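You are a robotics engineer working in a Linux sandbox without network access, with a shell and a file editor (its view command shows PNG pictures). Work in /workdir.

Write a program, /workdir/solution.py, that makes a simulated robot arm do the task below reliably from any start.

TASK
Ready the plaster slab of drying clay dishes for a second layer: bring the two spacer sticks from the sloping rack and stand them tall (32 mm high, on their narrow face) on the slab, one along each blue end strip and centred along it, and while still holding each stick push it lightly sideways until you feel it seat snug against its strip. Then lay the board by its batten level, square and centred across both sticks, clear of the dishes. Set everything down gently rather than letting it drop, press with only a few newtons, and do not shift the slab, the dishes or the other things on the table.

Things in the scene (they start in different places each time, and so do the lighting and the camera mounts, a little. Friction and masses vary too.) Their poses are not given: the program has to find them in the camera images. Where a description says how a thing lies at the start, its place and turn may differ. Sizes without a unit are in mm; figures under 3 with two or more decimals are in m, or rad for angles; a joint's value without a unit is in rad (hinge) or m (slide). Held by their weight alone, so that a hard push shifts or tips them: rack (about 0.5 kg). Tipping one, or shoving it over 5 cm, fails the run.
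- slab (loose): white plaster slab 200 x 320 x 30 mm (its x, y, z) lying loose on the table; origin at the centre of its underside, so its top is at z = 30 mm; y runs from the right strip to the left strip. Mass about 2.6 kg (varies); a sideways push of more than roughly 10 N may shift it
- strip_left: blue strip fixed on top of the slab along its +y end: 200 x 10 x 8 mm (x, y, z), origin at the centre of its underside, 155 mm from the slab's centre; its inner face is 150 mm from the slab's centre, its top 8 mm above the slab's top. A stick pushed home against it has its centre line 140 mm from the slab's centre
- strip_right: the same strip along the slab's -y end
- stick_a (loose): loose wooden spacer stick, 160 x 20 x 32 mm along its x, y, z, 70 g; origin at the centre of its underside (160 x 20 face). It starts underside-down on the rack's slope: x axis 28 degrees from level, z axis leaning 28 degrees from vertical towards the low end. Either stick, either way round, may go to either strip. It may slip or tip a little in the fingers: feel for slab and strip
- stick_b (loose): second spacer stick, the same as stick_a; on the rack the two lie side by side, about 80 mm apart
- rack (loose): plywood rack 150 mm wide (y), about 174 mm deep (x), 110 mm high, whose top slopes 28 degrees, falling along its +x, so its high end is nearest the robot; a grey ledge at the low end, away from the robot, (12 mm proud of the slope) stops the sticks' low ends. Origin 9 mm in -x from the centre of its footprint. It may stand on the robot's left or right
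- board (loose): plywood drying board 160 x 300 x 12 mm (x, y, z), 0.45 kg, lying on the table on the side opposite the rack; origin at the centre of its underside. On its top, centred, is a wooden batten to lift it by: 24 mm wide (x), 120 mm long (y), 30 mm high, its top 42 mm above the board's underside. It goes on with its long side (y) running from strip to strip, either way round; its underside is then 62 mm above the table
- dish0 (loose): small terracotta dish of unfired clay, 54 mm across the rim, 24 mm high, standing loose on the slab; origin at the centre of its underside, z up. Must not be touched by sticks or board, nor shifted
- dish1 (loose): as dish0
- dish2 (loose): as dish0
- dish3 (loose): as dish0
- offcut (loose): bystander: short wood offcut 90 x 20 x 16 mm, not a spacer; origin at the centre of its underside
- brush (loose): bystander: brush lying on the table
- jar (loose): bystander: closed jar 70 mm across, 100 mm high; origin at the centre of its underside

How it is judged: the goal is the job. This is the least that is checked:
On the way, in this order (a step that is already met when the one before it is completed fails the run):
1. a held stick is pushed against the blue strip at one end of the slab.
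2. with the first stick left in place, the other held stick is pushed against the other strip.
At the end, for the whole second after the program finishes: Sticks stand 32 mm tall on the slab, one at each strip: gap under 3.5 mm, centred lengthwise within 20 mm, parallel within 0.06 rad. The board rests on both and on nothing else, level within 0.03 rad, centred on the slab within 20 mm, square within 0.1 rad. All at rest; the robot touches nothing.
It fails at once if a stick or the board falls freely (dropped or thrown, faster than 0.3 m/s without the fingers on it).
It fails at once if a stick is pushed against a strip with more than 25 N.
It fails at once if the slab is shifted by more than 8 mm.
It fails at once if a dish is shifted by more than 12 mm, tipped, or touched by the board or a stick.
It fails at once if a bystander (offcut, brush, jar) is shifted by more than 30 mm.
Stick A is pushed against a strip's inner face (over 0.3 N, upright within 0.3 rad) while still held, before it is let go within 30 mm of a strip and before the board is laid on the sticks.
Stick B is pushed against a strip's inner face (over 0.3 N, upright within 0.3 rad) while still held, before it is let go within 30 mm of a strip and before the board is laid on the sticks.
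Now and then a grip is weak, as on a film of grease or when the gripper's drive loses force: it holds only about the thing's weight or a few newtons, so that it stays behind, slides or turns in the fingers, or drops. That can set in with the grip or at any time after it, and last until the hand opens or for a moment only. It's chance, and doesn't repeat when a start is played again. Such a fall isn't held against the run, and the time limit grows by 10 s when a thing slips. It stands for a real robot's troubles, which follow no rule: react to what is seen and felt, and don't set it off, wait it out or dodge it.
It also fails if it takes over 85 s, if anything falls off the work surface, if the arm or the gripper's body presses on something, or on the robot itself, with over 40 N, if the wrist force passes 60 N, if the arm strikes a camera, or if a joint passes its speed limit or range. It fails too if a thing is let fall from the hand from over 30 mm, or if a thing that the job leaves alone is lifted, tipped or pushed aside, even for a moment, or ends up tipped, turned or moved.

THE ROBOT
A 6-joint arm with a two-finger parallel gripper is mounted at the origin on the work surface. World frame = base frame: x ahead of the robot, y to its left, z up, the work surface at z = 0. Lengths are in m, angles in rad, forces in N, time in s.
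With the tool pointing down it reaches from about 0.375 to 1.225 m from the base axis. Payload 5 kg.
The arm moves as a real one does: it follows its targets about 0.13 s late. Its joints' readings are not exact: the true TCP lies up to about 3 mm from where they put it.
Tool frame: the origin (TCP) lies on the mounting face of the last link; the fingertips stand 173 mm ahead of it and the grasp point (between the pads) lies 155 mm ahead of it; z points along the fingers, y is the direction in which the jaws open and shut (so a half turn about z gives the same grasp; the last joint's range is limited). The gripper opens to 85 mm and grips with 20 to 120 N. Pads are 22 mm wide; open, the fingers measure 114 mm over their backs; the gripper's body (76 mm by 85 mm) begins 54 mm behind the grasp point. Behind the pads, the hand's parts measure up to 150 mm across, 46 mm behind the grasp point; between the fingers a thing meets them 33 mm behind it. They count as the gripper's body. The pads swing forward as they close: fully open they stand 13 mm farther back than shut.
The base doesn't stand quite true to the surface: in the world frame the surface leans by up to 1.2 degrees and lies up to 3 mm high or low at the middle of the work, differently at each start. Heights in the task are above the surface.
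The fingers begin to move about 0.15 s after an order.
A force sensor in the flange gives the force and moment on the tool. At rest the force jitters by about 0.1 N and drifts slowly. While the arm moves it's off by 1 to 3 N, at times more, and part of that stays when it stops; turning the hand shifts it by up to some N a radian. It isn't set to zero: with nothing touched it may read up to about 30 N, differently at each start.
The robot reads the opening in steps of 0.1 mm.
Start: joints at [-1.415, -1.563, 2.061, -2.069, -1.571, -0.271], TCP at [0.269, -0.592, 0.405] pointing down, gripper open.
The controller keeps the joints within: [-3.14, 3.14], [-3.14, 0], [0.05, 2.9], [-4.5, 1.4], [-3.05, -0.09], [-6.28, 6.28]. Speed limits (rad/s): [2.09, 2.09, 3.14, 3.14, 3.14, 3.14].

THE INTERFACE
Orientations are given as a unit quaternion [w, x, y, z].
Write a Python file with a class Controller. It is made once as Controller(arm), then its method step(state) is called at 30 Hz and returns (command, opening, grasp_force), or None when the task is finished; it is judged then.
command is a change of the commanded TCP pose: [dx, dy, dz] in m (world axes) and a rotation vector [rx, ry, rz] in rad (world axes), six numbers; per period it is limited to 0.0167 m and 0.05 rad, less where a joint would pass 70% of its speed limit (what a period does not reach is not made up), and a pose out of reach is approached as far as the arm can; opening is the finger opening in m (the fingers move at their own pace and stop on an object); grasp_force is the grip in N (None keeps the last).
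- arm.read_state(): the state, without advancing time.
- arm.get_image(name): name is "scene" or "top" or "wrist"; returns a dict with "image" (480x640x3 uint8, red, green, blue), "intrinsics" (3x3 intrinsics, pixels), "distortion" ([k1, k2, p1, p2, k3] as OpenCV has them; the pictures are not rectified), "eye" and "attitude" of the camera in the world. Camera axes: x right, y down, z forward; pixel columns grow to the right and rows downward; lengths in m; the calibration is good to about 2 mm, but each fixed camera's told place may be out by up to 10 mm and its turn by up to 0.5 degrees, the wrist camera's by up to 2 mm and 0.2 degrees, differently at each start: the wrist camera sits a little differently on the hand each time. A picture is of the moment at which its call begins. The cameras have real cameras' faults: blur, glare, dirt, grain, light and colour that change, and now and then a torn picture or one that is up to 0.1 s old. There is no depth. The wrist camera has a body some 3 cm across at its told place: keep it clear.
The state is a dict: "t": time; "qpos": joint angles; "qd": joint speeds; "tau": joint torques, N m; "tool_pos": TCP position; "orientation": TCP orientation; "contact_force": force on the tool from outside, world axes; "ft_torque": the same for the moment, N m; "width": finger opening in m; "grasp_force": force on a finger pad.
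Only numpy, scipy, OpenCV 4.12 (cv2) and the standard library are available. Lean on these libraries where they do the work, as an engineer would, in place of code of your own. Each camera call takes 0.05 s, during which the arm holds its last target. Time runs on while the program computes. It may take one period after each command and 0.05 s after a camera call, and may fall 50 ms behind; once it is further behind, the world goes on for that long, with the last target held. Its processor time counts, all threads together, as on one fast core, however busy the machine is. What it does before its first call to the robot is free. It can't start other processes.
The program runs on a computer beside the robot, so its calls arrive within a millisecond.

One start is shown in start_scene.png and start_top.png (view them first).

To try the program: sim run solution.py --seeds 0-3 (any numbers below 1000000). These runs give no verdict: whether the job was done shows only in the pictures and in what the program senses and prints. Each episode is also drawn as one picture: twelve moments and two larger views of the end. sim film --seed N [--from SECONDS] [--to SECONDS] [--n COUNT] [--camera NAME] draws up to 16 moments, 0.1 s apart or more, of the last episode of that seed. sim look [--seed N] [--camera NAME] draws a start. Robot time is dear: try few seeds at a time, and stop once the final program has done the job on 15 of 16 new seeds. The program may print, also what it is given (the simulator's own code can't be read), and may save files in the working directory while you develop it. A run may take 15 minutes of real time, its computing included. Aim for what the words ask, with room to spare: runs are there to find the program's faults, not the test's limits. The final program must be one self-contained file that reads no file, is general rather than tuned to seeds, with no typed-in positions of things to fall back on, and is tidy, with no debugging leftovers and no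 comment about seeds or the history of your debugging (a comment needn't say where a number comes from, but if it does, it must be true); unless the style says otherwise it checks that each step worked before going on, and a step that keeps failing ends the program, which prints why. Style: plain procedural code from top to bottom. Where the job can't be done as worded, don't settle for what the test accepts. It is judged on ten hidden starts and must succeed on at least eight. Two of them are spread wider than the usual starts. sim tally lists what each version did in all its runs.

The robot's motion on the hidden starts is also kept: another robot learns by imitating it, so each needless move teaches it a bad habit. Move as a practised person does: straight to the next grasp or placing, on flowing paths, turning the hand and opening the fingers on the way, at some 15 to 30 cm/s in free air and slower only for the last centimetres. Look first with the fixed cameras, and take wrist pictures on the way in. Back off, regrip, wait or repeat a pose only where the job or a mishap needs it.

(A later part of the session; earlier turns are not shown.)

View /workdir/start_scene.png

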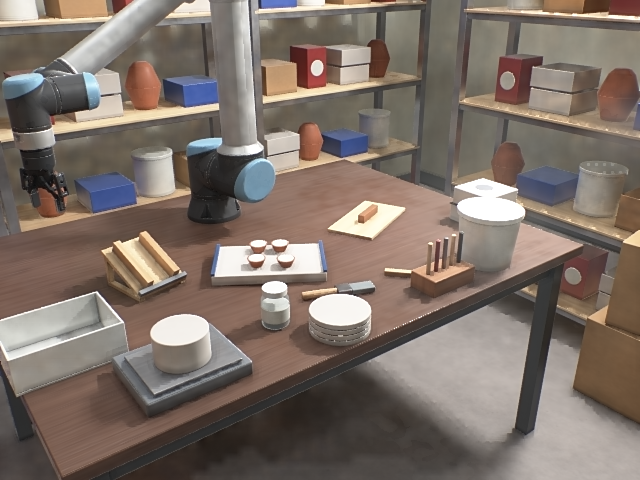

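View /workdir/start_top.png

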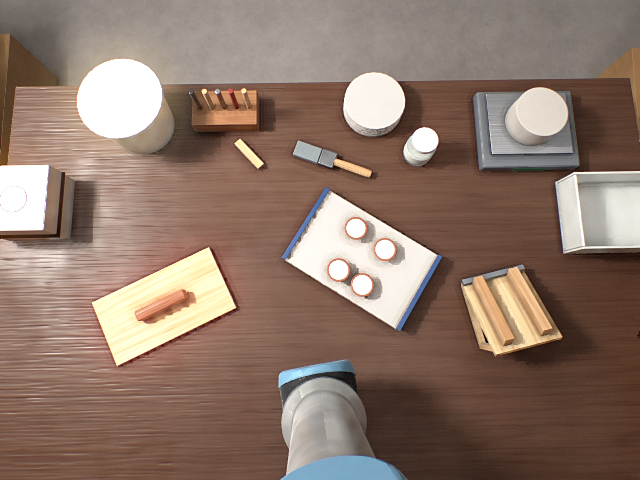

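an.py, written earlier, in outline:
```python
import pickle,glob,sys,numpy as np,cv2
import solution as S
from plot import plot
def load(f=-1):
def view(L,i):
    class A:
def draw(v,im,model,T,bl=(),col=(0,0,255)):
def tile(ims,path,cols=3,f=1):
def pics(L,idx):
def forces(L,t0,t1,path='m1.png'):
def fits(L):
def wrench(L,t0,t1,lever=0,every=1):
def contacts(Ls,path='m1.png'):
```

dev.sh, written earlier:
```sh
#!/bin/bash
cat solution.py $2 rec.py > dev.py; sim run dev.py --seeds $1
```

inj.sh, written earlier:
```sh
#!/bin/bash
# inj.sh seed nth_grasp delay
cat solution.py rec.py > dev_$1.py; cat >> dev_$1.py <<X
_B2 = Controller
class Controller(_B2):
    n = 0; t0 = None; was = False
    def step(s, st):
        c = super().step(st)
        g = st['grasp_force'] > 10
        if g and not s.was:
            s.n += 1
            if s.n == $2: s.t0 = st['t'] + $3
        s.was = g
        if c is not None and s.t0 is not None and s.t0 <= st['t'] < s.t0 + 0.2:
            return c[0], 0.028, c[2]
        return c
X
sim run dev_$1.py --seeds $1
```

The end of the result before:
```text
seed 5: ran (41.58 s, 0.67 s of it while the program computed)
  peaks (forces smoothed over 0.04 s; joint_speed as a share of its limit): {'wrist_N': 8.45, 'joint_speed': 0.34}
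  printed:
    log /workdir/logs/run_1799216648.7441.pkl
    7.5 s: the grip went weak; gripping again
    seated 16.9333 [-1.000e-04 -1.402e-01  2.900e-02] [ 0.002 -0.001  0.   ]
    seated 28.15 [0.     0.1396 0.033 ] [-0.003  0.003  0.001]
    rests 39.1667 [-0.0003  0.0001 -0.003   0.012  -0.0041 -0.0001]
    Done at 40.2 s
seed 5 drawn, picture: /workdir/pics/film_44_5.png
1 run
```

```bash
cd /workdir; ./inj.sh 5 1 0.95
```

```text
seed 5: ran (63.24 s, 1.94 s of it while the program computed)
  peaks (forces smoothed over 0.04 s; joint_speed as a share of its limit): {'wrist_N': 18.09, 'joint_speed': 0.58}
  printed:
    log /workdir/logs/run_1799216705.9763.pkl
    8.3 s: first stick: it slipped out of the fingers
    46.0 s: first stick: the fingers ran into something
    52.1 s: first stick: the fingers ran into something
    58.3 s: first stick: the fingers ran into something
    Stopped at 61.9 s: a stick has fallen where the fingers have no room
seed 5 drawn, picture: /workdir/pics/film_45_5.png
1 run
```

```bash
cd /workdir; python3 -c "
from an import *
a=load(-1); 
from itertools import groupby
for j,g in groupby(a['fit'],key=lambda f:f[0]):
    f=max(g,key=lambda f:f[-1][1]); print(j,round(a['shot'][j][1]['t'],1),f[1],round(f[-1][1],2),(f[-1][0][:3,3]*1000).round(1),S.Rotation.from_matrix(f[-1][0][:3,:3]).as_euler('xyz').round(2))
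n=len(a['shot']); tile(pics(a,range(4,min(n,16))),'m2.png',4,.75); forces(a,8,47)
"; sim film --seed 5 --from 14 --to 46 --n 16 --camera scene; ls -t pics | head -1
```

View /workdir/m2.png

View /workdir/m1.png

```text
2 5.2 STICK_END 0.94 [438.9 436.5  69. ] [0.   0.49 0.  ]
3 5.3 STICK_END 0.94 [438.2 436.9  68.4] [ 0.01  0.49 -0.  ]
4 9.7 FLAT_STICK 0.94 [497.1 293.6   7.6] [ 0.   -0.03  0.27]
5 11.4 FLAT_STICK 0.99 [495.5 293.9   2.7] [ 0.01 -0.    0.27]
6 12.9 FLAT_STICK 0.91 [494.7 293.8   3.3] [ 0.01 -0.01  0.27]
7 13.1 FLAT_STICK 0.91 [494.3 293.8   3.1] [ 0.01 -0.01  0.27]
8 44.1 STICK 0.86 [ 325.3 -403.1    3.2] [ 0.   -0.01 -0.58]
9 44.3 STICK 0.86 [ 325.2 -403.2    3.8] [ 0.   -0.   -0.58]
10 48.0 STICK 0.89 [ 325.8 -404.5    0.5] [ 0.    0.01 -0.59]
11 49.6 STICK 0.86 [ 328.1 -406.6    5.1] [ 0.    0.04 -0.59]
12 50.2 STICK 0.89 [ 326.4 -405.4    2.2] [ 0.    0.01 -0.59]
13 50.4 STICK 0.89 [ 326.3 -405.4    2.9] [ 0.    0.01 -0.59]
14 54.0 STICK 0.89 [ 325.6 -406.8    2.3] [ 0.    0.02 -0.58]
15 55.9 STICK 0.87 [ 327.4 -408.3    5.4] [ 0.    0.03 -0.58]
16 56.5 STICK 0.79 [ 324.3 -406.2    2.1] [-0.    0.05 -0.58]
17 56.7 STICK 0.8 [ 324.6 -406.7    1.9] [-0.01  0.03 -0.58]
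18 60.3 STICK 0.88 [ 327.8 -409.     4.8] [-0.   -0.01 -0.59]
19 61.9 STICK 0.87 [ 327.6 -409.2    4.1] [-0.    0.01 -0.59]
picture: /workdir/pics/part_4_5.png
part_4_5.png
```

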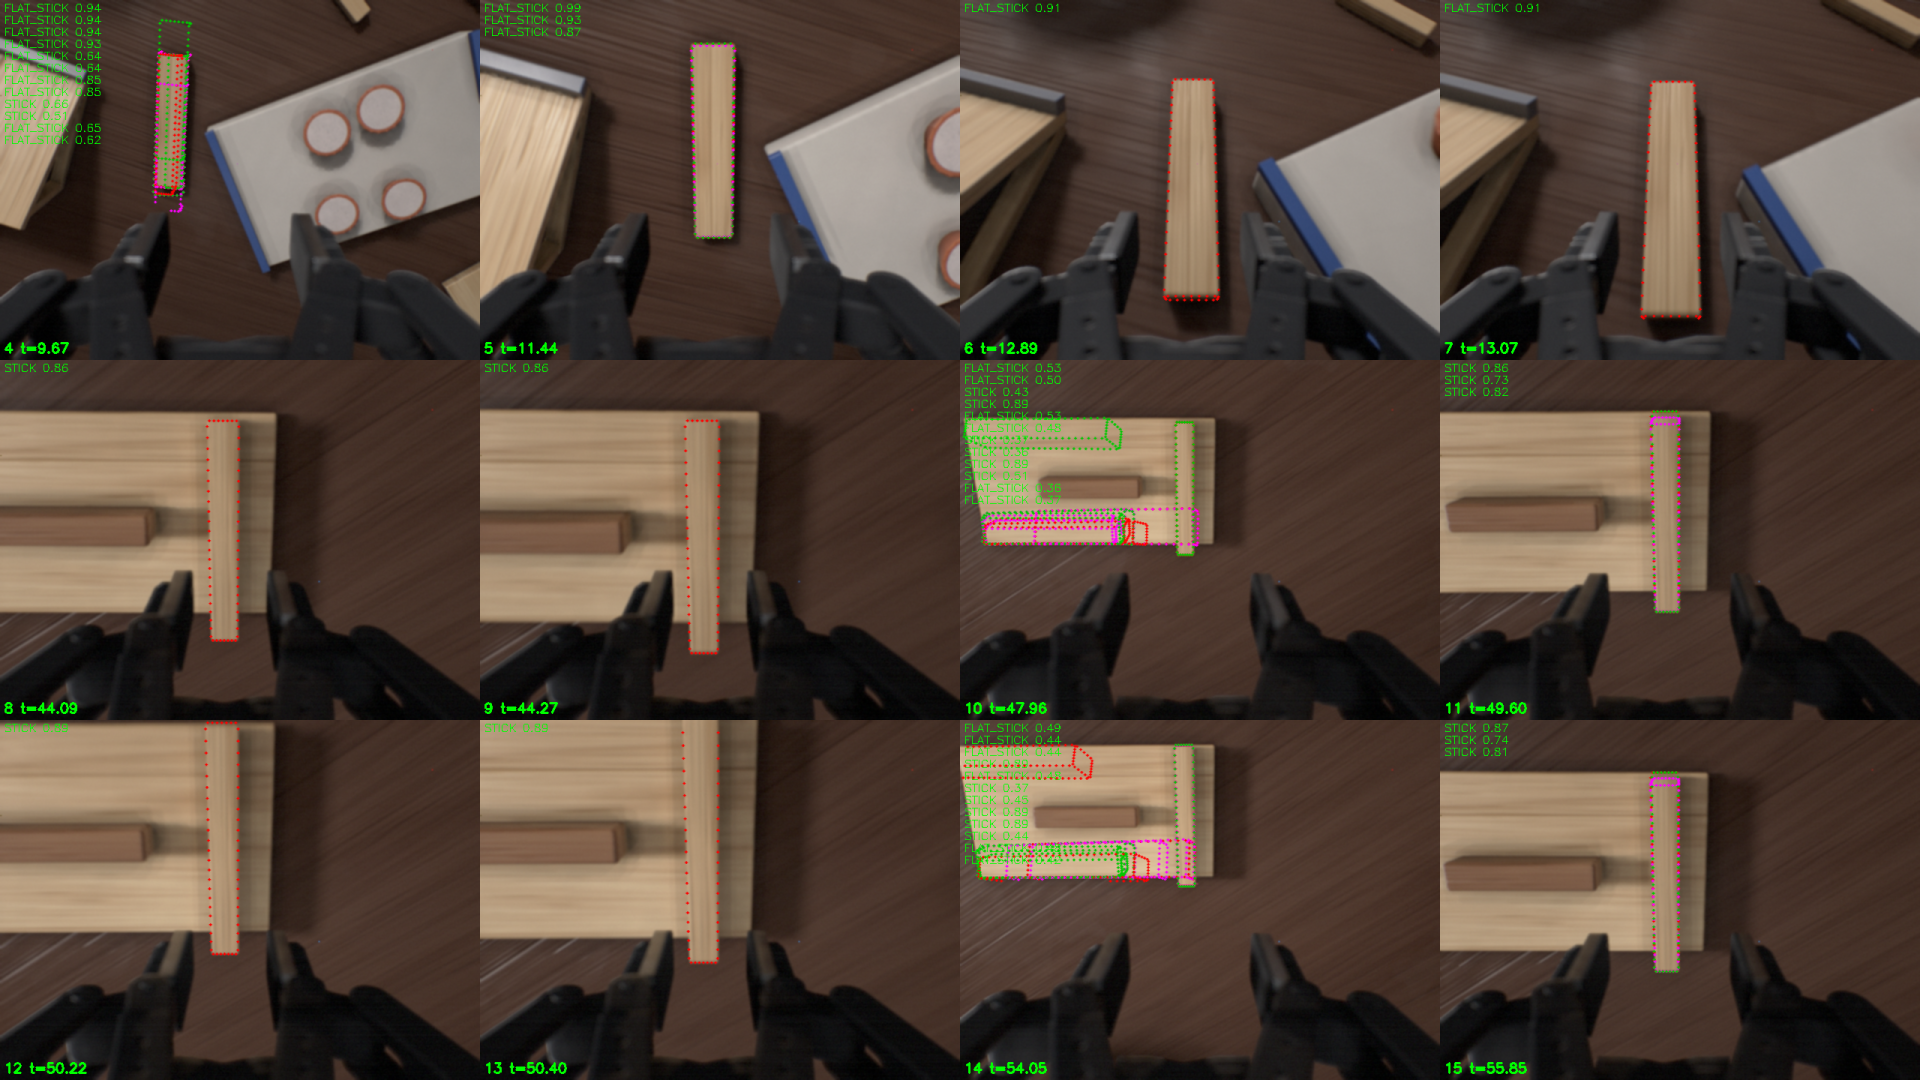

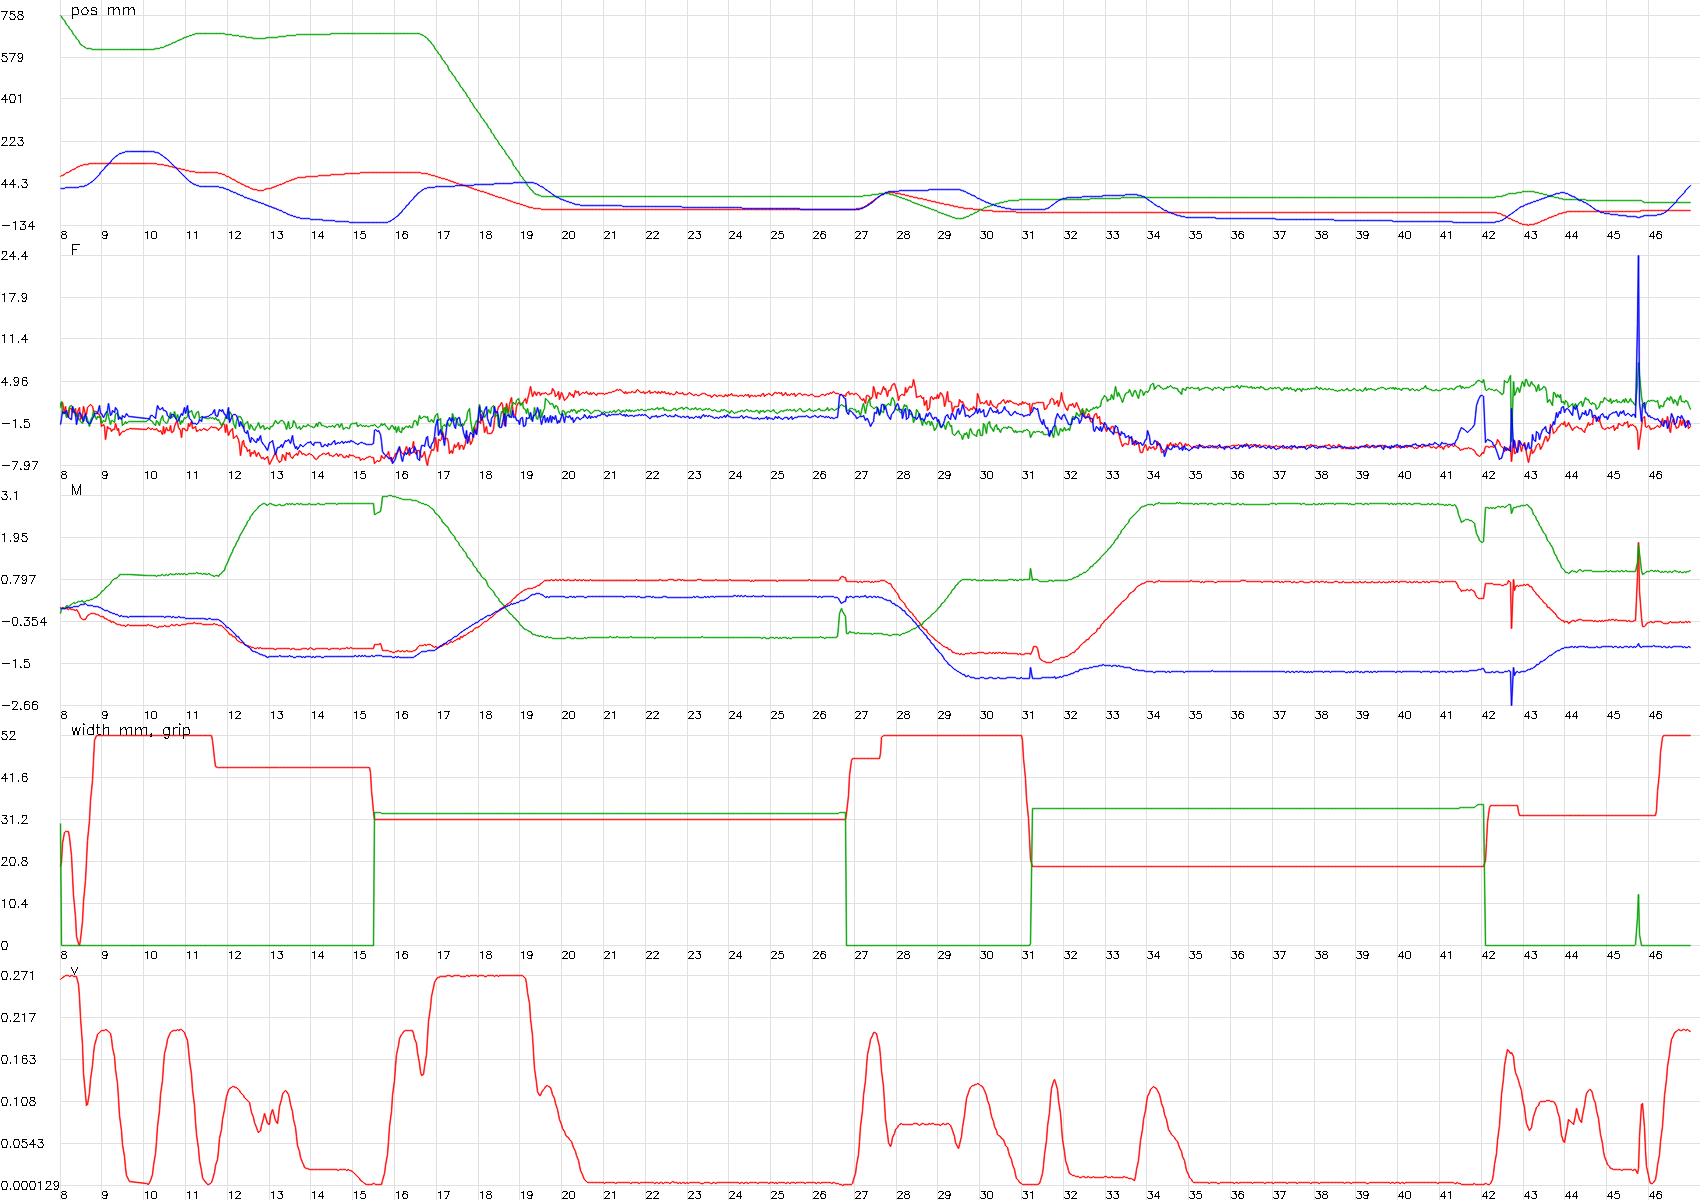

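```bash
cd /workdir; cat >> an.py <<'E'
def drift(L):
    s0=L['step'][0][0]; T=S.quat_frame(s0['tool_pos'],s0['orientation']); out=[]
    for s,c in L['step']:
        d=S.difference(T,S.quat_frame(s['tool_pos'],s['orientation'])); out.append((s['t'],d,np.abs(s['qd']/S.JOINT_SPEEDS).max(),s['qpos'],c))
        if c is not None: T=S.moved(T,c[0])
    return out
E
python3 -c "
from an import *
D=drift(load(-1)); last=-1
for t,d,b,q,c in D:
    if b<.004 and t-last>1.5: print(round(t,1),(d*1000).round(2),q.round(2)); last=t
for t,d,b,q,c in D:
    if 45.5<t<46.3 or 8.2<t<8.6: print(round(t,2),(c[0]*1000).round(1),(d*1000).round(1),round(b,2))
"; sim film --seed 5 --from 42 --to 46 --n 12 --camera wrist; ls -t pics | head -1
```

```text
0.8 [-0.06 -0.07 -0.03  0.06 -0.02 -0.2 ] [-1.42 -1.56  2.06 -2.07 -1.57 -0.27]
6.5 [ 0.16 -0.02  0.3  -0.09  0.16 -0.04] [ 0.4  -1.29  2.02 -1.84 -1.38  0.36]
9.7 [ 0.07  0.02 -0.19 -0.13  0.54 -0.1 ] [ 0.1  -1.75  2.08 -1.9  -1.57 -0.26]
11.5 [ 0.05 -0.04  0.04 -0.14  0.36  0.13] [ 0.23 -1.62  2.26 -2.21 -1.57 -0.04]
15.3 [-0.07 -0.03  0.07 -0.01  0.03 -0.05] [ 0.2  -1.01  2.69 -4.05 -1.51 -0.04]
20.6 [-0.04  0.01  0.39  0.07  0.09 -0.09] [-0.87 -1.35  2.21 -2.   -2.25 -0.93]
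22.1 [-0.02 -0.01  0.33  0.01  0.02 -0.06] [-0.87 -1.34  2.22 -2.01 -2.25 -0.93]
23.7 [-0.03  0.06  0.26  0.08  0.1  -0.06] [-0.87 -1.33  2.22 -2.02 -2.25 -0.93]
25.2 [ 0.02  0.01  0.36 -0.05 -0.03 -0.01] [-0.87 -1.33  2.22 -2.03 -2.25 -0.93]
26.7 [-0.   -0.01 -0.01 -0.08  0.13  0.11] [-0.87 -1.32  2.22 -2.04 -2.25 -0.93]
30.9 [ 0.04 -0.24  0.23  0.16  0.1   0.  ] [-1.27 -1.25  2.03 -1.57 -1.51  0.06]
41.5 [ 0.06 -0.06  0.09  0.27  0.43 -0.04] [-1.6  -1.12  2.83 -3.76 -0.92 -0.86]
46.1 [  5.91 -12.95   3.93   8.13   3.59  -0.14] [-1.23 -1.48  2.41 -2.48 -1.57 -0.65]
48.3 [  6.   -13.     4.27   8.38   3.71  -0.04] [-1.23 -1.82  2.12 -1.86 -1.57 -0.65]
52.2 [  5.93 -12.92   3.91   8.17   3.58   0.  ] [-1.28 -1.53  2.46 -2.48 -1.58 -0.69]
54.5 [  5.94 -13.02   4.31   8.35   3.73  -0.09] [-1.28 -1.88  2.16 -1.84 -1.57 -0.69]
58.4 [  5.93 -12.92   3.94   8.06   3.65  -0.24] [-1.18 -1.41  2.32 -2.44 -1.59 -0.6 ]
60.6 [  5.97 -13.01   4.28   8.34   3.76  -0.03] [-1.19 -1.74  2.06 -1.88 -1.57 -0.61]
8.23 [ 1.8 -8.2  0.8  3.3 -9.  13.7] [ -6.1  28.8  -3.1 -10.9  31.6 -48.4] 0.23
8.27 [ 1.8 -8.3  0.8  3.3 -9.  13.7] [ -6.   28.9  -3.  -10.8  31.5 -48.4] 0.24
8.3 [ 1.8 -8.3  0.8  3.3 -9.  13.7] [ -6.   29.   -3.  -10.9  31.6 -48.4] 0.24
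8.33 [ 1.7 -8.2  0.8  3.3 -8.9 13.5] [ -6.   29.   -2.9 -10.8  31.6 -48.3] 0.24
8.37 [ 1.6 -7.4  0.9  3.  -8.  12.2] [ -6.   29.   -2.9 -10.7  31.4 -48.1] 0.24
8.4 [ 1.3 -6.2  1.2  2.5 -6.7 10.1] [ -5.7  28.2  -3.1 -10.4  30.5 -46.7] 0.24
8.43 [ 1.  -4.6  1.5  1.8 -5.   7.5] [ -5.3  26.2  -3.4  -9.6  28.3 -43.5] 0.24
8.47 [ 0.6 -2.9  2.   1.2 -3.2  4.8] [ -4.6  23.   -4.   -8.4  24.9 -38.2] 0.22
8.5 [ 0.3 -1.5  2.6  0.6 -1.9  2.4] [ -3.8  18.9  -5.   -6.9  20.5 -31.4] 0.2
8.53 [-0.  -0.5  3.2  0.3 -1.4  0.7] [ -2.8  14.3  -6.3  -5.3  15.8 -24. ] 0.16
8.57 [-0.3 -0.1  4.   0.3 -1.9  0.1] [ -1.8   9.9  -8.   -3.9  12.2 -16.9] 0.13
45.52 [ 0.  -0.  -0.7  0.   0.   0. ] [  5.9 -13.1   6.6   8.3   3.7  -0.2] 0.02
45.56 [ 0.  -0.  -0.7  0.   0.   0. ] [  6.  -13.    6.6   8.3   3.7  -0. ] 0.02
45.59 [ 0.  -0.  -0.7  0.   0.   0. ] [  6.  -13.    6.6   8.4   3.8  -0.1] 0.02
45.62 [ 0.  -0.  -0.7  0.   0.   0. ] [  6.  -13.    6.6   8.4   3.8  -0. ] 0.02
45.66 [ 0.  -0.  -0.7  0.   0.   0. ] [  6.  -13.    6.7   8.3   3.7  -0.1] 0.02
45.69 [ 0.  -0.  -0.7  0.   0.   0. ] [  6.  -13.    6.6   8.4   3.8  -0.1] 0.02
45.73 [  5.5 -12.1   9.8   7.6   3.4  -0.1] [  6.  -13.1   6.7   8.2   3.7  -0.1] 0.02
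45.76 [ 0.5 -1.   0.8  0.6  0.3 -0. ] [ 0.6 -1.2 -3.5  0.1  0.   0.1] 0.01
45.79 [0. 0. 0. 0. 0. 0.] [ 0.7 -1.5 -3.9  0.9  0.5  0.1] 0.08
45.83 [0. 0. 0. 0. 0. 0.] [ 2.  -4.2 -2.3  4.1  1.8  0.1] 0.09
45.86 [0. 0. 0. 0. 0. 0.] [ 3.4 -7.4 -0.   5.4  2.3 -0. ] 0.07
45.89 [0. 0. 0. 0. 0. 0.] [ 4.4 -9.7  1.8  5.9  2.7 -0.1] 0.05
45.92 [0. 0. 0. 0. 0. 0.] [  5.1 -11.2   2.9   6.4   2.9  -0.1] 0.03
45.96 [0. 0. 0. 0. 0. 0.] [  5.5 -12.1   3.6   6.9   3.2  -0.1] 0.02
45.99 [0. 0. 0. 0. 0. 0.] [  5.7 -12.5   3.9   7.3   3.3  -0.1] 0.01
46.02 [0. 0. 0. 0. 0. 0.] [  5.8 -12.8   4.1   7.6   3.4  -0. ] 0.01
46.06 [0.  0.  0.2 0.  0.  0. ] [  5.9 -12.9   4.1   7.9   3.6  -0.1] 0.0
46.09 [0.  0.  0.6 0.  0.  0. ] [  5.9 -12.9   3.9   8.1   3.6  -0.1] 0.0
46.12 [0.  0.  1.1 0.  0.  0. ] [  5.9 -13.    3.4   8.2   3.7  -0. ] 0.0
46.16 [0.  0.  1.7 0.  0.  0. ] [  5.9 -13.    2.4   8.3   3.7  -0. ] 0.01
46.19 [0.  0.  2.4 0.  0.  0. ] [  5.9 -13.    1.    8.5   3.8  -0.1] 0.01
46.23 [0.  0.  3.1 0.  0.  0. ] [  5.9 -13.   -0.8   8.6   3.8  -0.1] 0.02
46.26 [0.  0.  3.9 0.  0.  0. ] [  5.9 -13.   -2.9   8.7   3.8  -0.1] 0.04
46.29 [-0.   0.   4.6 -0.  -0.   0. ] [  5.9 -13.   -5.1   8.8   3.9  -0.1] 0.05
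picture: /workdir/pics/part_5_5.png
part_5_5.png
```

```bash
cd /workdir && cat -n solution.py | sed -n 1,460p
```

```bash
cd /workdir && cat -n solution.py | sed -n '461,$p'
```

```bash
cd /workdir && cat dev.sh inj.sh rec.py an.py; ls; sim tally
```

```text
     1	"""Stand two spacer sticks against the slab's strips and lay the board across them.
     2	
     3	Poses are 4x4 matrices.  "hand" is the tool frame moved to the grasp point.  Sticks and
     4	board have their origin at the centre of their underside and x along their length.
     5	Functions that move the arm are generators, which yield one command per period.
     6	"""
     7	import itertools
     8	from types import SimpleNamespace
     9	
    10	import cv2
    11	import numpy as np
    12	from numpy.linalg import inv, norm
    13	from scipy.ndimage import gaussian_filter1d
    14	from scipy.spatial.transform import Rotation
    15	
    16	cv2.setNumThreads(1)
    17	
    18	
    19	class Failure(Exception):
    20	    """A step that cannot be completed; it ends the program."""
    21	
    22	
    23	class Mishap(Exception):
    24	    """A step that went wrong and is worth another try."""
    25	
    26	
    27	# ---------------------------------------------------------------- geometry
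    28	
    29	def frame(pos=(0, 0, 0), turn=(0, 0, 0)):
    30	    pose = np.eye(4)
    31	    pose[:3, :3] = cv2.Rodrigues(np.array(turn, float))[0]
    32	    pose[:3, 3] = pos
    33	    return pose
    34	
    35	
    36	def quat_frame(pos, quat):
    37	    return frame(pos, Rotation.from_quat(quat, scalar_first=True).as_rotvec())
    38	
    39	
    40	def apply(pose, points):
    41	    return points @ pose[:3, :3].T + pose[:3, 3]
    42	
    43	
    44	def difference(a, b):
    45	    """Shift and rotation vector, in world axes, that take pose a to pose b."""
    46	    return np.r_[b[:3, 3] - a[:3, 3], Rotation.from_matrix(b[:3, :3] @ a[:3, :3].T).as_rotvec()]
    47	
    48	
    49	def moved(pose, change):
    50	    result = frame(turn=change[3:]) @ pose
    51	    result[:3, 3] = pose[:3, 3] + change[:3]
    52	    return result
    53	
    54	
    55	def raised(pose, height):
    56	    return frame((0, 0, height)) @ pose
    57	
    58	
    59	def box_model(*boxes, colours=None, spacing=7, keep=lambda point: True):
    60	    """Boxes (x0, x1, y0, y1, z0, z1 in mm) and points along their edges.
    61	
    62	    Each point has its edge's direction (anticlockwise, seen from above), the outward normals
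    63	    of its two faces scaled by their breadth, and the colour in which its box stands out, if any.
    64	    """
    65	    boxes = np.array(boxes, float).reshape(-1, 3, 2)
    66	    edges = []
    67	    for box, colour in zip(boxes, colours or np.zeros((len(boxes), 3))):
    68	        size, middle = box[:, 1] - box[:, 0], box.mean(1)
    69	        for axis, u, v in ((0, 1, 2), (1, 0, 2), (2, 0, 1)):
    70	            level = axis < 2
    71	            count = max(round(size[axis] / spacing), 7 if level and size[axis] > 15 else 1)
    72	            spans = list(box)
    73	            spans[axis] = box[axis, 0] + size[axis] * (np.arange(count) + 0.5) / count
    74	            for point in filter(keep, itertools.product(*spans)):
    75	                outward = np.diag(np.sign(point - middle))
    76	                edges.append((np.array(point) / 1000, np.cross((0, 0, 1), outward[u]) if level else (0, 0, 1),
    77	                              np.array([outward[u] * size[v], outward[v] * size[u]]) / 1000, level * np.array(colour)))
    78	    fields = [("point", float, 3), ("along", float, 3), ("faces", float, (2, 3)), ("colour", float, 3)]
    79	    return SimpleNamespace(boxes=boxes / 1000, edges=np.array(edges, fields))
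    80	
    81	
    82	DT = 1 / 30
    83	TOOL_TO_HAND = frame((0, 0, 0.155))
    84	DOWN = frame(turn=(np.pi, 0, 0))
    85	HALF_TURN = frame(turn=(0, 0, np.pi))
    86	
    87	WHITE, BLUE = (0.58, 0.58, 0.58), (-0.5, -0.5, 1.0)
    88	SLAB = box_model((-100, 100, -160, 160, 0, 30), (-100, 100, 150, 160, 30, 38), (-100, 100, -160, -150, 30, 38),
    89	                 colours=(WHITE, BLUE, BLUE))
    90	BOARD = box_model((-150, 150, -80, 80, 0, 12), (-60, 60, -12, 12, 12, 42))
    91	STICK = box_model((-80, 80, -10, 10, 0, 32))
    92	FLAT_STICK = box_model((-80, 80, -16, 16, 0, 20))                         # toppled on to a broad face
    93	STICK_END = box_model((-80, 80, -10, 10, 0, 32), spacing=1.5, keep=lambda p: p[0] < -73 and p[2] > 31)
    94	RACK = box_model((-92, 80, -75, 75, -10, 0), (80, 92, -75, 75, -10, 12))  # sloping plate and ledge
    95	RACK_SLOPE = frame((0, 0, 0.0668), (0, np.radians(28), 0))                # the plate above the table
    96	SLAB_TOP, BOARD_TOP, STICK_HEIGHT, SEAT_Y = 0.030, 0.012, 0.032, 0.140
    97	
    98	STICK_GRASP = frame((0, 0, 0.032)) @ DOWN   # fingertips 6 mm above a strip
    99	BOARD_GRASP = frame((0, 0, 0.036)) @ DOWN   # fingertips 6 mm above the board
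   100	STICK_GRIP, BOARD_GRIP = 30.0, 55.0         # N
   101	OPENING, CRAMPED_PLAY = 0.052, 0.012
   102	STICK_FOOT, BOARD_FOOT = np.array([0.08, np.inf]), np.array([0.14, 0.08])   # half sizes of what bears them
   103	
   104	
   105	# ---------------------------------------------------------------- pictures
   106	
   107	def finger_boxes(width):
   108	    """What hides things from the wrist camera, in the tool frame."""
   109	    gap = 500 * width
   110	    finger = np.array([(-13, 13, gap, gap + 11, 130, 174), (-11, 11, gap, gap + 22, 100, 140),
   111	                       (-12, 12, gap, gap + 38, 90, 122), (-10, 10, gap, gap + 52, 80, 112),
   112	                       (-12, 12, 0, 75, 0, 98)]).reshape(-1, 3, 2) / 1000
   113	    other = finger.copy()
   114	    other[:, 1] = -finger[:, 1, ::-1]
   115	    return np.concatenate([finger, other])
   116	
   117	
   118	def project(view, points):
   119	    rays = (points - view.pose[:3, 3]) @ view.pose[:3, :3] @ view.K.T
   120	    return rays[:, :2] / np.maximum(rays[:, 2:], 1e-3)
   121	
   122	
   123	def blank_out(view, boxes, pose):
   124	    """Mark the part of the picture that these boxes cover as not to be used."""
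   125	    for box in boxes:
   126	        corners = project(view, apply(pose, np.array(list(itertools.product(*box)))))
   127	        cv2.fillConvexPoly(view.usable, cv2.convexHull(corners.clip(-3000, 3000).astype(np.int32)), 0)
   128	
   129	
   130	def take_picture(robot, camera):
   131	    state = robot.arm.read_state()
   132	    shot = robot.arm.get_image(camera)
   133	    image = shot["image"]
   134	    if np.any(shot["distortion"]):
   135	        image = cv2.undistort(image, shot["intrinsics"], shot["distortion"])
   136	    image = cv2.GaussianBlur(image.astype(np.float32), (0, 0), 0.8)
   137	    dark, bright = np.percentile(image[:300:8, ::8, 1], (5, 95))
   138	    tool = quat_frame(state["tool_pos"], state["orientation"])
   139	    view = SimpleNamespace(image=image, K=shot["intrinsics"], pose=quat_frame(shot["eye"], shot["attitude"]),
   140	                           hand=tool @ TOOL_TO_HAND, faint_edge=1.5 + 0.02 * (bright - dark),
   141	                           usable=np.pad(np.ones(np.array(image.shape[:2]) - 6, np.uint8), 3))
   142	    if camera == "wrist":
   143	        blank_out(view, finger_boxes(state["width"]), tool)
   144	    return view
   145	
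   146	
   147	# ---------------------------------------------------------------- searching for outlines
   148	
   149	CELL = 0.004
   150	MARGIN = 46   # cells; more than the half diagonal of any outline
   151	ANY_YAW = np.radians(np.arange(-90, 90, 3))
   152	
   153	
   154	def outline_side(start, end, count, channel):
   155	    """Points along a line, each with the direction (left) in which the channel should rise."""
   156	    start, end = np.array(start) / 1000, np.array(end) / 1000
   157	    dx, dy = (end - start)[:2] / norm((end - start)[:2])
   158	    return [(start + (end - start) * (k + 0.5) / count, np.array([-dy, dx]), channel) for k in range(count)]
   159	
   160	
   161	def outline(half_x, half_y, z_back, z_front, count_x, count_y, channel):
   162	    corners = [(-half_x, -half_y, z_back), (half_x, -half_y, z_front),
   163	               (half_x, half_y, z_front), (-half_x, half_y, z_back)]
   164	    return [point for k in range(4)
   165	            for point in outline_side(corners[k], corners[(k + 1) % 4], (count_x, count_y)[k % 2], channel)]
   166	
   167	
   168	CHANNELS = {"light": (0, 1, 0), "dark": (0, -1, 0), "yellow": (0.5, 0.5, -1)}
   169	SLAB_OUTLINE = outline(100, 150, 30, 30, 7, 10, "light") + outline(100, 150, 30, 30, 7, 0, "yellow")
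   170	BOARD_OUTLINE = outline(150, 80, 12, 12, 10, 7, "light") + outline(60, 14, 30, 30, 4, 1, "dark")
   171	RACK_OUTLINE = outline(76, 75, 110, 29, 8, 8, "light") + outline_side((76, -75, 29), (76, 75, 29), 5, "yellow")
   172	
   173	
   174	def plan_gradients(view, channel, corner, shape):
   175	    """Contrast-normalised gradients of the picture, laid out on a grid in the corner frame's plane."""
   176	    grid = np.column_stack([CELL * corner[:3, 1], CELL * corner[:3, 0], corner[:3, 3] - view.pose[:3, 3]])
   177	    plan = cv2.warpPerspective(channel, view.K @ view.pose[:3, :3].T @ grid, shape[::-1],
   178	                               flags=cv2.INTER_LINEAR | cv2.WARP_INVERSE_MAP, borderMode=cv2.BORDER_REPLICATE)
   179	    gx, gy = cv2.Sobel(plan, -1, 0, 1) / 8, cv2.Sobel(plan, -1, 1, 0) / 8
   180	    size = cv2.magnitude(gx, gy)
   181	    scale = size + cv2.blur(size, (15, 15)) + 1
   182	    return [cv2.GaussianBlur(g / scale, (0, 0), 0.9) for g in (gx, gy)]
   183	
   184	
   185	def outline_scores(view, points, surface, xs, ys, yaws):
   186	    """How well the outline matches the picture, for every yaw, x and y on the surface."""
   187	    blur = 0.4 * CELL * view.K[0, 0] / apply(inv(surface), view.pose[:3, 3])[2]
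   188	    channels = {name: cv2.GaussianBlur(cv2.transform(view.image, np.array([CHANNELS[name]], float)), (0, 0), blur)
   189	                for name in {name for _, _, name in points}}
   190	    corner = surface @ frame((xs[0] - MARGIN * CELL, ys[0] - MARGIN * CELL, 0))
   191	    shape = (len(xs) + 2 * MARGIN, len(ys) + 2 * MARGIN)
   192	    gradients = {(z, name): plan_gradients(view, channels[name], corner @ frame((0, 0, z)), shape)
   193	                 for z, name in {(point[2], name) for point, _, name in points}}
   194	    scores = np.zeros((len(yaws), len(xs), len(ys)), np.float32)
   195	    for score, yaw in zip(scores, yaws):
   196	        turn = frame(turn=(0, 0, yaw))[:2, :2]
   197	        for point, rise, name in points:
   198	            i, j = np.rint(turn @ point[:2] / CELL).astype(int) + MARGIN
   199	            for gradient, weight in zip(gradients[point[2], name], turn @ rise):
   200	                cv2.scaleAdd(gradient[i:i + len(xs), j:j + len(ys)], weight / len(points), score, score)
   201	    return scores
   202	
   203	
   204	def search_table(views, points, yaws, allowed):
   205	    """Best place for an outline in the two fixed views, which may disagree by 25 mm."""
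   206	    xs, ys = np.arange(0.2, 0.95, CELL), np.arange(-0.75, 0.75, CELL)
   207	    top, scene = [outline_scores(view, points, np.eye(4), xs, ys, yaws) for view in views]
   208	    scores = top + 0.25 * scene + 0.75 * np.array([cv2.dilate(s, np.ones((13, 13), np.uint8)) for s in scene])
   209	    scores *= allowed(xs[:, None], ys[None, :])
   210	    k, i, j = np.unravel_index(scores.argmax(), scores.shape)
   211	    return frame((xs[i], ys[j], 0), (0, 0, yaws[k])), scores[k, i, j]
   212	
   213	
   214	def search_below(view, points, surface):
   215	    """The three best places for an outline on a surface, near the point under the hand."""
   216	    x, y, _ = apply(inv(surface), np.r_[view.hand[:2, 3], surface[2, 3]])
   217	    around = np.arange(-0.16, 0.16, CELL)
   218	    scores = outline_scores(view, points, surface, x + around, y + around, ANY_YAW)
   219	    for _ in range(3):
   220	        k, i, j = np.unravel_index(scores.argmax(), scores.shape)
   221	        yield surface @ frame((x + around[i], y + around[j], 0), (0, 0, ANY_YAW[k])), scores[k, i, j]
   222	        scores[:, max(i - 6, 0):i + 7, max(j - 6, 0):j + 7] = 0
   223	
   224	
   225	def survey(robot):
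   226	    """Rough poses of slab, board and rack from the fixed cameras."""
   227	    facing_away = np.radians(np.arange(-72, 73, 4))
   228	    for _ in range(3):
   229	        views = [take_picture(robot, name) for name in ("top", "scene")]
   230	        slab, slab_score = search_table(views, SLAB_OUTLINE, ANY_YAW, lambda x, y: abs(y) < 0.35)
   231	
   232	        def off_slab(x, y):
   233	            return np.hypot(x - slab[0, 3], y - slab[1, 3]) > 0.17
   234	
   235	        board, board_score = search_table(views, BOARD_OUTLINE, ANY_YAW, off_slab)
   236	        board_side = board[1, 3] - slab[1, 3]
   237	        rack, rack_score = search_table(views, RACK_OUTLINE, facing_away,
   238	                                        lambda x, y: off_slab(x, y) & ((y - slab[1, 3]) * board_side < 0))
   239	        if min(slab_score, board_score, rack_score) > 0.45:
   240	            return slab, board, rack @ frame((0.005, 0, 0)) @ RACK_SLOPE
   241	    raise Failure("the fixed cameras do not show the slab, the board and the rack")
   242	
   243	
   244	# ---------------------------------------------------------------- fitting models to edges
   245	
   246	SPREAD = np.random.default_rng(0).normal(0, 1.25, (2000, 6))   # trial pose changes, in sigmas
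   247	SMALL_CHANGES = [frame(d[:3], d[3:]) for d in 1e-5 * np.eye(6)]
   248	
   249	
   250	def facing_edges(view, model, pose):
   251	    """The edge points that are neither hidden by the model itself nor on a face seen edge-on."""
   252	    points = model.edges["point"]
   253	    ray = apply(inv(pose), view.pose[:3, 3]) - points + 1e-12
   254	    a = (model.boxes[:, None, :, 0] + 2e-4 - points) / ray
   255	    b = (model.boxes[:, None, :, 1] - 2e-4 - points) / ray
   256	    hidden = (np.minimum(a, b).max(2).clip(0) < np.maximum(a, b).min(2).clip(max=1)).any(0)
   257	    breadth = view.K[0, 0] * np.einsum("nfk,nk->nf", model.edges["faces"], ray).max(1) / (ray ** 2).sum(1)
   258	    return model.edges[~hidden & (breadth > 4)]
   259	
   260	
   261	def usable_at(view, pixels):
   262	    return cv2.remap(view.usable, pixels.astype(np.float32), None, cv2.INTER_NEAREST) > 0
   263	
   264	
   265	def visible_edges(view, model, pose):
   266	    edges = facing_edges(view, model, pose)
   267	    return edges[usable_at(view, project(view, apply(pose, edges["point"]))[None])[0]] if len(edges) else edges
   268	
   269	
   270	def edge_lines(view, edges, pose):
   271	    """Pixel, direction (per mm) and inward normal of each point, and its motion along the normal per pose change."""
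   272	    def seen_at(where, points=edges["point"]):
   273	        return project(view, apply(where, points))
   274	
   275	    pixels = seen_at(pose)
   276	    tangent = seen_at(pose, edges["point"] + 1e-3 * edges["along"]) - pixels
   277	    normal = tangent[:, ::-1] * (1, -1) / (norm(tangent, axis=1, keepdims=True) + 1e-9)
   278	    jacobian = np.column_stack([((seen_at(pose @ small) - pixels) * normal).sum(1) for small in SMALL_CHANGES]) / 1e-5
   279	    return pixels, tangent, normal, jacobian
   280	
   281	
   282	def edge_peaks(view, edges, pixels, tangent, normal, reach):
   283	    """Offsets and strengths (0 to 1) of the clearest picture edges near each model point."""
   284	    across = np.arange(-reach - 1, reach + 2)
   285	    line = pixels[:, None] + normal[:, None] * across[:, None]
   286	    grid = line + np.array([-2, 0, 2])[:, None, None, None] * tangent[:, None]
   287	    colours = cv2.remap(view.image, grid.reshape(-1, len(across), 2).astype(np.float32), None,
   288	                        cv2.INTER_LINEAR, borderMode=cv2.BORDER_REPLICATE)
   289	    colours = colours.reshape(3, len(pixels), -1, 3).mean(0)
   290	    scale = max(1.0, 0.5 * np.percentile(norm(tangent, axis=1), 80))   # half a mm: smooths wood grain
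   291	    gradient = scale * gaussian_filter1d(colours, scale, axis=1, order=1, mode="nearest")
   292	    slope = np.where(edges["colour"].any(1)[:, None],
   293	                     np.einsum("nak,nk->na", gradient, edges["colour"]).clip(0), norm(gradient, axis=2))
   294	    left, middle, right = slope[:, :-2], slope[:, 1:-1], slope[:, 2:]
   295	    offsets = across[1:-1] + np.clip(0.5 * (left - right) / np.minimum(left - 2 * middle + right, -1e-6), -0.5, 0.5)
   296	    peak = (middle >= left) & (middle > right) & usable_at(view, line[:, 1:-1])
   297	    strength = peak * middle ** 2 / (middle ** 2 + view.faint_edge ** 2)
   298	    clearest = np.argsort(-strength, axis=1)[:, :3 + reach // 12]
   299	    return np.take_along_axis(offsets, clearest, 1), np.take_along_axis(strength, clearest, 1)
   300	
   301	
   302	def settle(jacobian, offsets, strength, starts, done, sigma, blurs):
   303	    """Robust least squares from several starts at once; returns the changes and each point's match.
   304	
   305	    done is the change already made to the guess, which the prior counts too.
   306	    """
   307	    changes, rows = starts, np.arange(len(jacobian))
   308	    products = (jacobian[:, :, None] * jacobian[:, None, :]).reshape(-1, 36)
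   309	    for blur in blurs:
   310	        match = strength * np.exp(-0.5 * ((offsets - (changes @ jacobian.T)[..., None]) / blur) ** 2)
   311	        weights = match.max(2) / (1.2 * blur) ** 2
   312	        pull = (weights * offsets[rows, match.argmax(2)]) @ jacobian - done / sigma ** 2
   313	        stiffness = (weights @ products).reshape(-1, 6, 6) + np.diag(sigma ** -2)
   314	        changes = np.linalg.solve(stiffness, pull[..., None])[..., 0]
   315	    return changes, match.max(2)
   316	
   317	
   318	def evidence(match, changes, sigma):
   319	    return (match - 0.25).sum(-1) - 0.4 * ((changes / sigma) ** 2).sum(-1)
   320	
   321	
   322	def likely_changes(view, model, pose, sigma):
   323	    """The best few distinct pose changes within the uncertainty."""
   324	    edges = facing_edges(view, model, pose)
   325	    pixels = project(view, apply(pose, edges["point"]))
   326	    edges = edges[((pixels > -50) & (pixels < np.array(view.usable.shape[::-1]) + 50)).all(1)]
   327	    if len(edges) < 15:
   328	        return []
   329	    *lines, jacobian = edge_lines(view, edges, pose)
   330	    starts = SPREAD * sigma
   331	    shifts = np.rint(starts @ jacobian.T).astype(np.int32)
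   332	    reach = int(min(abs(shifts).max() + 3, 80))
   333	    offsets, strength = edge_peaks(view, edges, *lines, reach)
   334	    blur, across = max(2.5, reach / 14), np.arange(-reach, reach + 1)
   335	    nearby = (strength[..., None] * np.exp(-0.5 * ((offsets[..., None] - across) / blur) ** 2)).max(1)
   336	    scores = nearby.take((shifts + reach).clip(0, 2 * reach) + len(across) * np.arange(len(edges))).sum(1)
   337	    changes, match = settle(jacobian, offsets, strength, starts[np.argsort(-scores)[:40]], 0, sigma,
   338	                            np.geomspace(1.3 * blur, 2, 5))
   339	    distinct = []
   340	    for change in changes[np.argsort(-evidence(match, changes, sigma))]:
   341	        if all(abs(jacobian @ (change - other)).max() > 6 for other in distinct):
   342	            distinct.append(change)
   343	    return distinct[:3]
   344	
   345	
   346	def fit(view, model, guess, sigma):
   347	    """Pose at which the model's edges lie on the picture's, and the share of them that do.
   348	
   349	    sigma is the uncertainty of the guess: shifts and turns in the model's own axes.
   350	    """
   351	    sigma = np.array(sigma)
   352	    best, best_evidence = (guess, 0.0), -np.inf
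   353	    for change in (np.zeros(6), *likely_changes(view, model, guess, sigma)):
   354	        pose = guess @ frame(change[:3], change[3:])
   355	        edges = visible_edges(view, model, pose)
   356	        if len(edges) < 15:
   357	            continue
   358	        *lines, jacobian = edge_lines(view, edges, pose)
   359	        (step,), (match,) = settle(jacobian, *edge_peaks(view, edges, *lines, 12), np.zeros((1, 6)), change, sigma,
   360	                                   np.geomspace(4, 1.4, 9))
   361	        change = change + step
   362	        weight = evidence(match, change, sigma)
   363	        if weight > best_evidence:
   364	            best, best_evidence = (guess @ frame(change[:3], change[3:]), match.mean()), weight
   365	    return best
   366	
   367	
   368	def locate(view, model, guess):
   369	    """Fit a thing that lies on the table, up to 3 cm from the guess: widely at first, then finely."""
   370	    rough, _ = fit(view, model, guess, (0.012, 0.012, 0.005, 0.002, 0.002, 0.025))
   371	    return fit(view, model, rough, (0.005, 0.005, 0.005, 0.008, 0.008, 0.01))
   372	
   373	
   374	# ---------------------------------------------------------------- moving
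   375	# The commanded pose is a sum of overlapping smooth strokes, so corners are rounded and
   376	# a correction from the camera blends into the motion that is under way.
   377	
   378	FAST, LIFT, APPROACH, CLOSE, WARY = 0.27, 0.2, 0.13, 0.06, 0.02   # m/s
   379	TURN_RATE = 0.9   # rad/s
   380	LAG = 0.13        # s by which the arm follows
   381	JOINT_SPEEDS = np.array([2.09, 2.09, 3.14, 3.14, 3.14, 3.14])
   382	
   383	
   384	def make_robot(arm, state):
   385	    """The arm's running state.  held is the pose in the hand of what is held, or None."""
   386	    hand = quat_frame(state["tool_pos"], state["orientation"]) @ TOOL_TO_HAND
   387	    return SimpleNamespace(arm=arm, state=state, wrenches=[], clock=0.0,
   388	                           strokes=[], origin=hand, goal=hand, sent=hand, velocity=np.zeros(6),
   389	                           opening=state["width"], grip=STICK_GRIP, held=None, held_width=0.0)
   390	
   391	
   392	def hand_pose(robot):
   393	    return quat_frame(robot.state["tool_pos"], robot.state["orientation"]) @ TOOL_TO_HAND
   394	
   395	
   396	def progress(time, cruise, ramp):
   397	    """Share of a stroke done: constant speed between smooth ramps."""
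   398	    def run_up(t):
   399	        u = min(max(t / ramp, 0), 1)
   400	        return ramp * (u ** 3 - u ** 4 / 2) + max(t - ramp, 0)
   401	    return (run_up(time) - run_up(time - cruise)) / cruise
   402	
   403	
   404	def stroke(robot, goal, speed, ramp=0.45, turn_after=0.0):
   405	    """Begin a stroke from the present goal to a new one; returns the time at which it brakes.
   406	
   407	    turn_after is the share of the way that is covered before the hand begins to turn.
   408	    """
   409	    change = difference(robot.goal, goal)
   410	    cruise = max(norm(change[:3]) / speed, norm(change[3:]) / TURN_RATE / (1 - turn_after), 0.1)
   411	    wait = turn_after * cruise
   412	    robot.strokes += [(robot.clock, cruise, ramp, change * (1, 1, 1, 0, 0, 0)),
   413	                      (robot.clock + wait, cruise - wait, ramp, change * (0, 0, 0, 1, 1, 1))]
   414	    robot.goal = goal
   415	    return robot.clock + cruise
   416	
   417	
   418	def at_rest_by(robot):
   419	    return max([start + cruise + ramp for start, cruise, ramp, _ in robot.strokes], default=robot.clock)
   420	
   421	
   422	def hold_at(robot, pose):
   423	    robot.strokes, robot.origin, robot.goal = [], pose, pose
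   424	
   425	
   426	def brake(robot, ramp):
   427	    """Replace all strokes by a smooth stop; a descent stops at once."""
   428	    change = robot.velocity * ramp
   429	    change[2] = max(change[2], 0)
   430	    here = raised(robot.sent, max(hand_pose(robot)[2, 3] - robot.sent[2, 3], 0))
   431	    robot.origin, robot.goal = moved(here, -change / 2), moved(here, change / 2)
   432	    robot.strokes = [(robot.clock - ramp, ramp, ramp, change)]
   433	
   434	
   435	def tick(robot):
   436	    """Send one period's command, read the state that follows, and watch the grip."""
   437	    busiest = max(abs(robot.state["qd"]) / JOINT_SPEEDS)
   438	    robot.clock += DT * np.clip(1.9 - 2 * busiest, 0.5, 1)   # keeps clear of the controller's speed cut
   439	    while robot.strokes and sum(robot.strokes[0][:3]) <= robot.clock:
   440	        robot.origin = moved(robot.origin, robot.strokes.pop(0)[3])
   441	    target = robot.origin
   442	    for start, cruise, ramp, change in robot.strokes:
   443	        target = moved(target, change * progress(robot.clock - start, cruise, ramp))
   444	    tool = robot.sent @ inv(TOOL_TO_HAND)
   445	    command = difference(tool, target @ inv(TOOL_TO_HAND))
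   446	    command /= max(1, norm(command[:3]) / 0.0165, norm(command[3:]) / 0.049)
   447	    sent = moved(tool, command) @ TOOL_TO_HAND
   448	    robot.velocity, robot.sent = difference(robot.sent, sent) / DT, sent
   449	    robot.state = yield command, robot.opening, robot.grip
   450	    robot.wrenches.append(np.r_[robot.state["contact_force"], robot.state["ft_torque"]])
   451	    if robot.held is not None and robot.state["width"] < robot.held_width - 0.003:
   452	        robot.held, robot.opening = None, OPENING
   453	        brake(robot, 0.25)
   454	        raise Mishap("it slipped out of the fingers")
   455	
   456	
   457	def run_until(robot, time):
   458	    while robot.clock < time - DT / 2:
   459	        yield from tick(robot)
   460
```

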